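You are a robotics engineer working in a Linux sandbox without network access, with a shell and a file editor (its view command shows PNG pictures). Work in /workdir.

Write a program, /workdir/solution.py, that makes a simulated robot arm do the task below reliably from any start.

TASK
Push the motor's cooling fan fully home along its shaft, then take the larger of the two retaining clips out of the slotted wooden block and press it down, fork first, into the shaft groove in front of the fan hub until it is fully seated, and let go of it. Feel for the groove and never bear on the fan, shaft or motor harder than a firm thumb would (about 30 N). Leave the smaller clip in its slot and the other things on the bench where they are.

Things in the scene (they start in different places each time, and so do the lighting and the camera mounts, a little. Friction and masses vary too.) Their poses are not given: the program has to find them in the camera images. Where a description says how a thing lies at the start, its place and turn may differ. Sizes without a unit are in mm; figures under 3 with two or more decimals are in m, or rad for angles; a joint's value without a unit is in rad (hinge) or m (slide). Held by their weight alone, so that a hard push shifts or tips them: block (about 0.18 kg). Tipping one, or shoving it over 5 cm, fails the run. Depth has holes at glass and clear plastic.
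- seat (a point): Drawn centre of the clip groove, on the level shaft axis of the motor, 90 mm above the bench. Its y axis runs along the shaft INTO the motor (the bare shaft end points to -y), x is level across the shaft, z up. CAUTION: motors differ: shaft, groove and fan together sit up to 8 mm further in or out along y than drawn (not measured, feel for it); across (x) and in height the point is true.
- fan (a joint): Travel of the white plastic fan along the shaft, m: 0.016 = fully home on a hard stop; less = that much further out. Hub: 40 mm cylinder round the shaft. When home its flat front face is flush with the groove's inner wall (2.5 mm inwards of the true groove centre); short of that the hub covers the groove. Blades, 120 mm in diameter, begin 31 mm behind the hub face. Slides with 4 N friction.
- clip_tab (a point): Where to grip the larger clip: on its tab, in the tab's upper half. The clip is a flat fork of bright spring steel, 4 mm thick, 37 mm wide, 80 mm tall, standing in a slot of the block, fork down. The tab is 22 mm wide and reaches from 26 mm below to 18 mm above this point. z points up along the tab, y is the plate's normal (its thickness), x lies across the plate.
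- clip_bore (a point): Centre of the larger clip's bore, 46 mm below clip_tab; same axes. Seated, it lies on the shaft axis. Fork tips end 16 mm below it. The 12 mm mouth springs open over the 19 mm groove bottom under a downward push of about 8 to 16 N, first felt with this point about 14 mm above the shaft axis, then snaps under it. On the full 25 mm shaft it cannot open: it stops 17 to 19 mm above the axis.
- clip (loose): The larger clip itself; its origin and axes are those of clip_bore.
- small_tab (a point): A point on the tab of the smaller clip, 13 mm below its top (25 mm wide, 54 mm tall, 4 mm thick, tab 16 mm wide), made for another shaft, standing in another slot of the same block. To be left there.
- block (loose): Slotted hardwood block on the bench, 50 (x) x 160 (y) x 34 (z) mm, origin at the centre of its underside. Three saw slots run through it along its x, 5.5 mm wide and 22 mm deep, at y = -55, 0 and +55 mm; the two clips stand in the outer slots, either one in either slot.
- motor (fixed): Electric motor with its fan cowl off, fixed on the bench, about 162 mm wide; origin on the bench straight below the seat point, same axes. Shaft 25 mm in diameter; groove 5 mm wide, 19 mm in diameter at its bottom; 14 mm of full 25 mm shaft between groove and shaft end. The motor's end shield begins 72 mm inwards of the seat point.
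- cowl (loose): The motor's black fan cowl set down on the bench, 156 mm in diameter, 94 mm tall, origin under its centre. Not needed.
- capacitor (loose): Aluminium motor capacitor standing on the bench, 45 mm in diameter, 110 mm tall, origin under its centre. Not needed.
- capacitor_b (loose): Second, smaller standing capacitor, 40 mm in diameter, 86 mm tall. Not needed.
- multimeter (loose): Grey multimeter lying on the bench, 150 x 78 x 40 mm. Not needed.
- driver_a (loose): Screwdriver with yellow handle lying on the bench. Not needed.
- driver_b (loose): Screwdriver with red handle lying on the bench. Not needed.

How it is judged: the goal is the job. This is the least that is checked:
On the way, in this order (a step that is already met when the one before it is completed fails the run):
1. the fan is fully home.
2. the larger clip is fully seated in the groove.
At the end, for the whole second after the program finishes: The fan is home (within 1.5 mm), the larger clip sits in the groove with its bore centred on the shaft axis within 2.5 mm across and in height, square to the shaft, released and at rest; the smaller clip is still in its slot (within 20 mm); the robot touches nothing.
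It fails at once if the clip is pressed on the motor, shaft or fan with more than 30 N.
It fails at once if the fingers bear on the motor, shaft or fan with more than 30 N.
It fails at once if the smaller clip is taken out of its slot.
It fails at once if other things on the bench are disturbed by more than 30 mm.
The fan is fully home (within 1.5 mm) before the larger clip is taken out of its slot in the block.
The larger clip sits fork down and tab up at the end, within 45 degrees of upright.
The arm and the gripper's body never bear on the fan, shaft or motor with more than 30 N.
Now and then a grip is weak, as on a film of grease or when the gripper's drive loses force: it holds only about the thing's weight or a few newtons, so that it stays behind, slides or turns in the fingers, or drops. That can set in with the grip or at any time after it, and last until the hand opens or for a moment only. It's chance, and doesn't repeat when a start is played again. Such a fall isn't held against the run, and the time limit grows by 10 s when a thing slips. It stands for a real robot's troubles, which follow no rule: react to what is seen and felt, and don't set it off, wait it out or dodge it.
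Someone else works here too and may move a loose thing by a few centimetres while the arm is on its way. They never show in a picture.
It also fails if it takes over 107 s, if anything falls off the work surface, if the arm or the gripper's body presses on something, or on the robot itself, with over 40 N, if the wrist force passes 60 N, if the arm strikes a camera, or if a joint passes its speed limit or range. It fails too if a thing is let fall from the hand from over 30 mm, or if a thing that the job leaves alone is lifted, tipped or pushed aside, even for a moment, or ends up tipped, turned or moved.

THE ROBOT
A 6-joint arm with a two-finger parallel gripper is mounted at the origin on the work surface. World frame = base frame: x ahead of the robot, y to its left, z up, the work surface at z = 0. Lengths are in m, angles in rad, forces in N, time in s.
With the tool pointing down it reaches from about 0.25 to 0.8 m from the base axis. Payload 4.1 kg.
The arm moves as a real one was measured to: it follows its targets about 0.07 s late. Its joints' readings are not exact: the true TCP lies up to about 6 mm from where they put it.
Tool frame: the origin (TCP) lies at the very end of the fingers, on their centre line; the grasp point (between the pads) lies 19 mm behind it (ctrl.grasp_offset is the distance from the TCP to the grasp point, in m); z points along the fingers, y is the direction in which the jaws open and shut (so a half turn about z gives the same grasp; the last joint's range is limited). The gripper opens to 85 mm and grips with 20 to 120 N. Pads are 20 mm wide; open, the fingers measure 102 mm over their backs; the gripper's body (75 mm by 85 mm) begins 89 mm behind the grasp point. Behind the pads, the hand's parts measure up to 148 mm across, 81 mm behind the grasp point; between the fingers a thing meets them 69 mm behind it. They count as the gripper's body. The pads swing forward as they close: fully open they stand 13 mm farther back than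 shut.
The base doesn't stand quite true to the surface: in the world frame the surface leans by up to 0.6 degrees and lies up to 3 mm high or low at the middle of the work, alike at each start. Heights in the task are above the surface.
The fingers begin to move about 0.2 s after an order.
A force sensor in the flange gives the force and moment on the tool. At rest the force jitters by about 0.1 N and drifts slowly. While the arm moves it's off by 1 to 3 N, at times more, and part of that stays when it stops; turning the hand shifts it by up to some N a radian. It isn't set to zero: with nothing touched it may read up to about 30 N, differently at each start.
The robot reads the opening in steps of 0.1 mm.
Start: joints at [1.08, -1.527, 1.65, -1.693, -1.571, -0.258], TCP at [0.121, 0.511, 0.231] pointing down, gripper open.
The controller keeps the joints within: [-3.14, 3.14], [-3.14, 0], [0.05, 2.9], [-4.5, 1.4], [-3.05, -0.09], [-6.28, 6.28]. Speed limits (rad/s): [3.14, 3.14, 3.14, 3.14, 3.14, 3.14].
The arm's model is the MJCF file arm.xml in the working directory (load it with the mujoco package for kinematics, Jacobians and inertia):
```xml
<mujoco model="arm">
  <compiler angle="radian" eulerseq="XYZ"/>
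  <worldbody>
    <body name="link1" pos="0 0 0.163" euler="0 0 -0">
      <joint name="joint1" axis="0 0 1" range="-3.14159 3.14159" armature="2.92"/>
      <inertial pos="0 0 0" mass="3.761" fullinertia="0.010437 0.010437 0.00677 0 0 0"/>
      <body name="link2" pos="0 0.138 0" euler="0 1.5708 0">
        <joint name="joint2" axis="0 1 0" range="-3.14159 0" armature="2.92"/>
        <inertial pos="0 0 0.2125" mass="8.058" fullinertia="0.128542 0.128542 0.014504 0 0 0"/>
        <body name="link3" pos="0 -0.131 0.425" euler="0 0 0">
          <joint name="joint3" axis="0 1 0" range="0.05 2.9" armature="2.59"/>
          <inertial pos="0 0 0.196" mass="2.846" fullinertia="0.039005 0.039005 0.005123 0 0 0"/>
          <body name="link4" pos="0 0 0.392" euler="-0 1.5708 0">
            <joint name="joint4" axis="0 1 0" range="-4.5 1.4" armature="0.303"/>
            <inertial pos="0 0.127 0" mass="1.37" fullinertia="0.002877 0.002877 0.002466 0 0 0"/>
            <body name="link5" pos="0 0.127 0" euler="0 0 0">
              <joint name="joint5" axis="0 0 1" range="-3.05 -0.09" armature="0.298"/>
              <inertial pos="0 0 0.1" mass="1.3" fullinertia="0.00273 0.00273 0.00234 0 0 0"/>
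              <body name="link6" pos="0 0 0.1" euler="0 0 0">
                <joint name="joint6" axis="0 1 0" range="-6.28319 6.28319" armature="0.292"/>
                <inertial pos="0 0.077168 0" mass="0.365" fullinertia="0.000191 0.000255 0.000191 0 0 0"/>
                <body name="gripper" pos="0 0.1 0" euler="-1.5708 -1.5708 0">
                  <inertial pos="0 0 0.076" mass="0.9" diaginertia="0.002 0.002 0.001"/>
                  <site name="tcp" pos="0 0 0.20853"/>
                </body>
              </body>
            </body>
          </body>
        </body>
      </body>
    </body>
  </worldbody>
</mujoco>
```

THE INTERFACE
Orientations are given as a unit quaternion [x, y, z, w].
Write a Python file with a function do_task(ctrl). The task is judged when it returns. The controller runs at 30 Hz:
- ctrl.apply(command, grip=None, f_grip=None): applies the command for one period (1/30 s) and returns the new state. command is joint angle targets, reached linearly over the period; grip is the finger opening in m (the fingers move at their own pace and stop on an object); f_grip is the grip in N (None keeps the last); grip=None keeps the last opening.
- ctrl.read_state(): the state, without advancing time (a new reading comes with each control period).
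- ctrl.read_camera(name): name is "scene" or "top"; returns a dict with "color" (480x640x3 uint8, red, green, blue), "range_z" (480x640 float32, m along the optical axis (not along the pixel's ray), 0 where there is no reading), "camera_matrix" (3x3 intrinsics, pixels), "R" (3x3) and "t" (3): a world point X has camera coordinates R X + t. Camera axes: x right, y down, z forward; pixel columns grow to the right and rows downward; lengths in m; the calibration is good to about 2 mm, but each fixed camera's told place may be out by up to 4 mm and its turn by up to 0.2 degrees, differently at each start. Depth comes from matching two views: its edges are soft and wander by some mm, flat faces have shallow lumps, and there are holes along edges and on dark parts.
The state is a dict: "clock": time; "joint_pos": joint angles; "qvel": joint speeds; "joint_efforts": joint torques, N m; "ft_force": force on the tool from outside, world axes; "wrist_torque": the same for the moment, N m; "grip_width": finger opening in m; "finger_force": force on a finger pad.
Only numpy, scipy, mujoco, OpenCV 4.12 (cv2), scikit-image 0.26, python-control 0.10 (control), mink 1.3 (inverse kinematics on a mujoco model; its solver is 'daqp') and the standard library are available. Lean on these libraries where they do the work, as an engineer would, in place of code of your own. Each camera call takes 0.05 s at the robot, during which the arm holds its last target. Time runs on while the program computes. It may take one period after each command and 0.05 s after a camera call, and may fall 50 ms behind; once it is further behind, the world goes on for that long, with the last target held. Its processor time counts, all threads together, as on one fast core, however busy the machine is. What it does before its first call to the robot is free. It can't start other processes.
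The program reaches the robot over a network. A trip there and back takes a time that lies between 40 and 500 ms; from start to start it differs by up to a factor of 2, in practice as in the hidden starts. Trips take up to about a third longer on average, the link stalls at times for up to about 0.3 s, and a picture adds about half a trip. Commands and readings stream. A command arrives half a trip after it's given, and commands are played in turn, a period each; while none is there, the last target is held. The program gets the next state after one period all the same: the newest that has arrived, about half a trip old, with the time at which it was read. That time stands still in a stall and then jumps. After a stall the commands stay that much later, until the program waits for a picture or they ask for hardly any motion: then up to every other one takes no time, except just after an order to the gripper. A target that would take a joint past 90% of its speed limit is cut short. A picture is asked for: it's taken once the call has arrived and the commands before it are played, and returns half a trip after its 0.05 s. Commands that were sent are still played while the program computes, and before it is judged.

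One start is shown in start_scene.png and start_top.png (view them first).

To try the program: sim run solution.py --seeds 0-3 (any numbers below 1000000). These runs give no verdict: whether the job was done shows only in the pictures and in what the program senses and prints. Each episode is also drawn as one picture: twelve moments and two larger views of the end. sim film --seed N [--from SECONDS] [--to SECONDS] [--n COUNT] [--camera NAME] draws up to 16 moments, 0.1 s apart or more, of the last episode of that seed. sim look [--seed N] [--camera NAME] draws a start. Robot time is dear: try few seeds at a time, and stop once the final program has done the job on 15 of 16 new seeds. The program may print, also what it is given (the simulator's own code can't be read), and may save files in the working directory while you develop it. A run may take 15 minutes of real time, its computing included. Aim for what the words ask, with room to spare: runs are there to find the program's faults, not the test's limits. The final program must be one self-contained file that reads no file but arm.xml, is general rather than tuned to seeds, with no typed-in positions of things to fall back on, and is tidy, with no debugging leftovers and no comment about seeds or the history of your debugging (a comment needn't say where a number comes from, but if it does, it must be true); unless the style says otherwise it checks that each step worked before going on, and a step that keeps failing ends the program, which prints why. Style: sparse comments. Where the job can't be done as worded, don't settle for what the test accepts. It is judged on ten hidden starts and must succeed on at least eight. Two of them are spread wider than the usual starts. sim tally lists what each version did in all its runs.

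View /workdir/start_scene.png

View /workdir/start_top.png

```bash
cd /workdir; ls -la; cat arm.xml; sim --help; nproc; python -V
```

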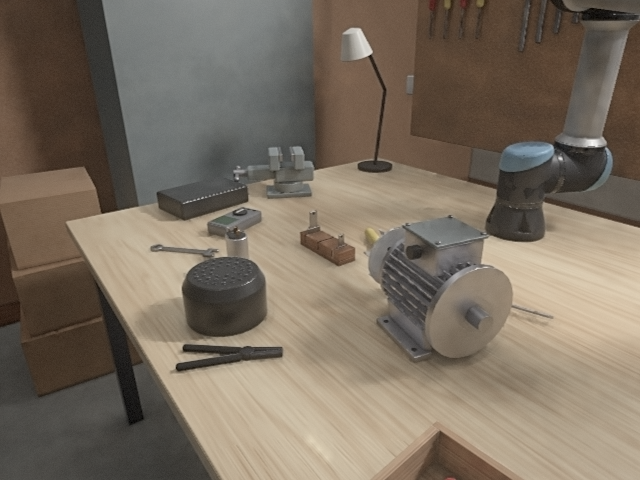

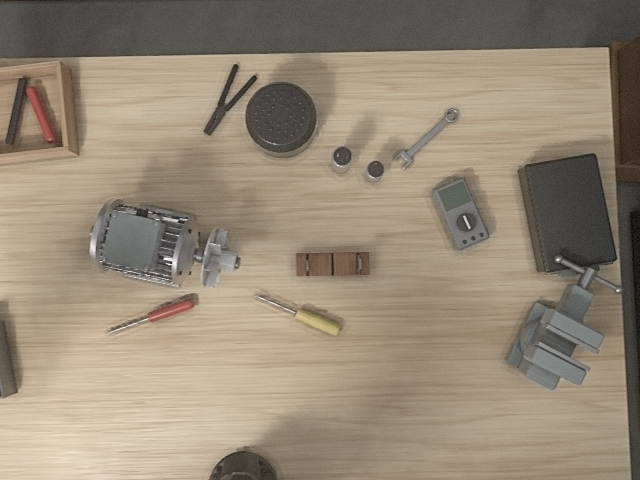

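```text
total 808
drwxr-xr-x  3 agent agent   4096 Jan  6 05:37 .
drwxr-xr-x 23 root  root    4096 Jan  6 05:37 ..
-rw-r--r--  1 agent agent   1909 Jan  1  1970 arm.xml
drwxr-xr-x  2 agent agent   4096 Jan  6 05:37 pics
-rw-r--r--  1 agent agent 396063 Jan  1  1970 start_scene.png
-rw-r--r--  1 agent agent 409696 Jan  1  1970 start_top.png
<mujoco model="arm">
  <compiler angle="radian" eulerseq="XYZ"/>
  <worldbody>
    <body name="link1" pos="0 0 0.163" euler="0 0 -0">
      <joint name="joint1" axis="0 0 1" range="-3.14159 3.14159" armature="2.92"/>
      <inertial pos="0 0 0" mass="3.761" fullinertia="0.010437 0.010437 0.00677 0 0 0"/>
      <body name="link2" pos="0 0.138 0" euler="0 1.5708 0">
        <joint name="joint2" axis="0 1 0" range="-3.14159 0" armature="2.92"/>
        <inertial pos="0 0 0.2125" mass="8.058" fullinertia="0.128542 0.128542 0.014504 0 0 0"/>
        <body name="link3" pos="0 -0.131 0.425" euler="0 0 0">
          <joint name="joint3" axis="0 1 0" range="0.05 2.9" armature="2.59"/>
          <inertial pos="0 0 0.196" mass="2.846" fullinertia="0.039005 0.039005 0.005123 0 0 0"/>
          <body name="link4" pos="0 0 0.392" euler="-0 1.5708 0">
            <joint name="joint4" axis="0 1 0" range="-4.5 1.4" armature="0.303"/>
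            <inertial pos="0 0.127 0" mass="1.37" fullinertia="0.002877 0.002877 0.002466 0 0 0"/>
            <body name="link5" pos="0 0.127 0" euler="0 0 0">
              <joint name="joint5" axis="0 0 1" range="-3.05 -0.09" armature="0.298"/>
              <inertial pos="0 0 0.1" mass="1.3" fullinertia="0.00273 0.00273 0.00234 0 0 0"/>
              <body name="link6" pos="0 0 0.1" euler="0 0 0">
                <joint name="joint6" axis="0 1 0" range="-6.28319 6.28319" armature="0.292"/>
                <inertial pos="0 0.077168 0" mass="0.365" fullinertia="0.000191 0.000255 0.000191 0 0 0"/>
                <body name="gripper" pos="0 0.1 0" euler="-1.5708 -1.5708 0">
                  <inertial pos="0 0 0.076" mass="0.9" diaginertia="0.002 0.002 0.001"/>
                  <site name="tcp" pos="0 0 0.20853"/>
                </body>
              </body>
            </body>
          </body>
        </body>
      </body>
    </body>
  </worldbody>
</mujoco>usage: sim [-h] {run,look,film,tally} ...

positional arguments:
  {run,look,film,tally}

options:
  -h, --help            show this help message and exit
4
Python 3.13.15
```

```bash
cd /workdir; sim run --help; sim look --help; sim film --help; sim tally; ls pics; for s in 1 2 3; do sim look --seed $s; done
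```

```text
usage: sim run [-h] [--seeds SEEDS] [--film] program

positional arguments:
  program

options:
  -h, --help     show this help message and exit
  --seeds SEEDS
  --film
usage: sim look [-h] [--seed SEED] [--camera CAMERA]

options:
  -h, --help       show this help message and exit
  --seed SEED
  --camera CAMERA
usage: sim film [-h] [--seed SEED] [--from START] [--to STOP] [--n N]
                [--camera CAMERA]

options:
  -h, --help       show this help message and exit
  --seed SEED
  --from START
  --to STOP
  --n N
  --camera CAMERA
no runs yet
picture: /workdir/pics/look_1.png
picture: /workdir/pics/look_2.png
picture: /workdir/pics/look_3.png
```

```bash
cd /workdir; mkdir -p dev data; cat > dev/grab.py <<'E'
import numpy as np, pickle, os, time
def do_task(ctrl):
    s=ctrl.read_state(); print(s, ctrl.grasp_offset)
    d={'state':s}
    for n in ('top','scene'):
        d[n]=[]
        for i in range(4):
            d[n].append(ctrl.read_camera(n)); print(n, ctrl.read_state()['clock'])
    k=len([f for f in os.listdir('/workdir/data') if f.startswith('g')])
    pickle.dump(d,open('/workdir/data/g%03d_%d.pkl'%(k,os.getpid()),'wb'))
    for n in ('top','scene'):
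        c=d[n][0]; print(n,c['camera_matrix'],c['R'],-c['R'].T@c['t'])
E
sim run dev/grab.py --seeds 0-0; ls data
```

View /workdir/pics/look_1.png

View /workdir/pics/look_2.png

```text
seed 0: ran (5.01 s)
  peaks (forces smoothed over 0.04 s; joint_speed as a share of its limit): {'wrist_N': 0.03, 'joint_speed': 0.0}
  printed:
    {'clock': 0.0, 'joint_pos': array([ 1.07988 , -1.527108,  1.64964 , -1.693188, -1.5708  , -0.258156]), 'qvel': array([ 1.13106491e-03, -1.73625521e-04, -1.54706926e-03, -3.76076843e-04,
           -1.34107565e-03,  1.64097043e-05]), 'joint_efforts': array([ 1.06725320e-01, -2.52168491e+01, -2.28934526e+01, -2.55733220e+00,
           -1.36035126e-02,  2.23386681e-02]), 'ft_force': array([ 2.81051225,  5.07220111, -8.47491092]), 'wrist_torque': array([ 0.13328859, -0.16841779, -0.05575238]), 'finger_force': 0.0, 'grip_width': 0.085386} 0.0188
    top 0.3167
    top 0.7917
    top 1.225
    top 1.7083
    scene 2.1333
    scene 2.6083
    scene 3.0667
    scene 3.5667
    top [[593.54543962   0.         317.96113027]
     [  0.         593.54543962 232.60374171]
     [  0.           0.           1.        ]] [[-0.00592699 -0.99996397 -0.00607731]
     [-0.99668083  0.00640076 -0.08115641]
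     [ 0.08119239  0.00557612 -0.99668285]] [ 0.43987719 -0.18615762  1.29647664]
    scene [[460.13053      0.         318.96025043]
     [  0.         460.13053    233.31615793]
     [  0.           0.           1.        ]] [[-0.80942697  0.58711896  0.01092266]
     [ 0.24486909  0.35437631 -0.90247247]
     [-0.53372943 -0.72781094 -0.43060902]] [1.08876627 0.60295048 0.52352732]
1 run
g000_1048.pkl
```

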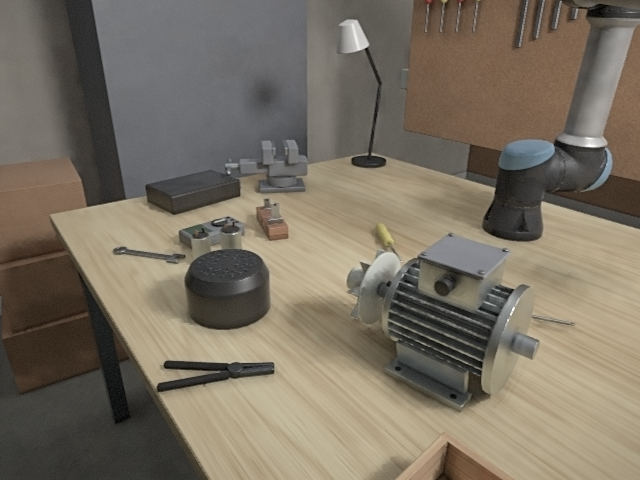

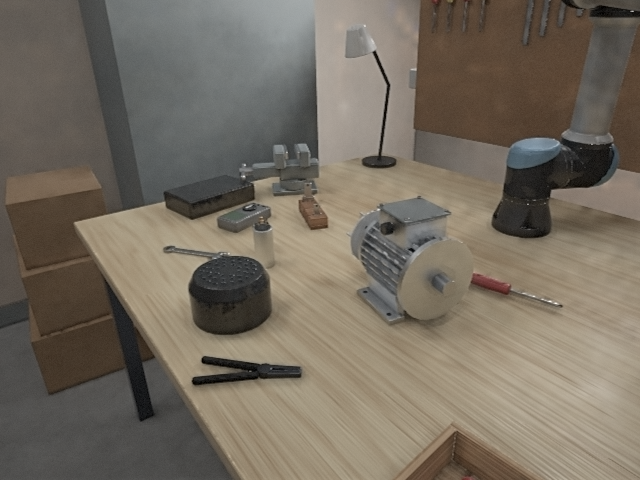

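```bash
cd /workdir; rm data/*; for s in 0 1 2 3 4 5 6 7 8 9 10 11; do sim run dev/grab.py --seeds $s-$s | grep -E "^seed|top 1|top 0"| tr '\n' ' '; echo; done; ls data
cat > dev/show.py <<'E'
import pickle,glob,cv2,numpy as np
fs=sorted(glob.glob('data/g*'))
for n in ('top','scene'):
    ims=[pickle.load(open(f,'rb'))[n][0]['color'][:,:,::-1] for f in fs[:12]]
    cv2.imwrite(f'pics/all_{n}.png',np.vstack([np.hstack(ims[i:i+3]) for i in range(0,12,3)]))
E
python dev/show.py
```

View /workdir/pics/all_top.png

View /workdir/pics/all_scene.png

```text
seed 0: ran (5.01 s)     top 0.3167     top 0.7917     top 1.225     top 1.7083 
seed 1: ran (6.18 s)     top 0.425     top 0.9583     top 1.5167 
seed 2: ran (4.48 s)     top 0.3     top 0.6833     top 1.075     top 1.5083 
seed 3: ran (4.94 s)     top 0.3333     top 0.75     top 1.2583     top 1.7167 
seed 4: ran (4.4 s)     top 0.2917     top 0.7     top 1.05     top 1.4167 
seed 5: ran (6.0 s)     top 0.4917     top 1.0667     top 1.625 
seed 6: ran (4.36 s)     top 0.25     top 0.65     top 0.95     top 1.4417 
seed 7: ran (4.89 s)     top 0.3583     top 0.8167     top 1.2667     top 1.725 
seed 8: ran (5.43 s)     top 0.3833     top 0.8833     top 1.4333     top 1.8833 
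seed 9: ran (4.98 s)     top 0.3667     top 0.8333     top 1.2417     top 1.7333 
seed 10: ran (5.27 s)     top 0.3417     top 0.8583     top 1.3417     top 1.8417 
seed 11: ran (4.5 s)     top 0.3     top 0.6083     top 1.0417     top 1.3917 
g000_1402.pkl
g001_1411.pkl
g002_1741.pkl
g003_2071.pkl
g004_2401.pkl
g005_2731.pkl
g006_3061.pkl
g007_3391.pkl
g008_3721.pkl
g009_4051.pkl
g010_4381.pkl
g011_4711.pkl
```

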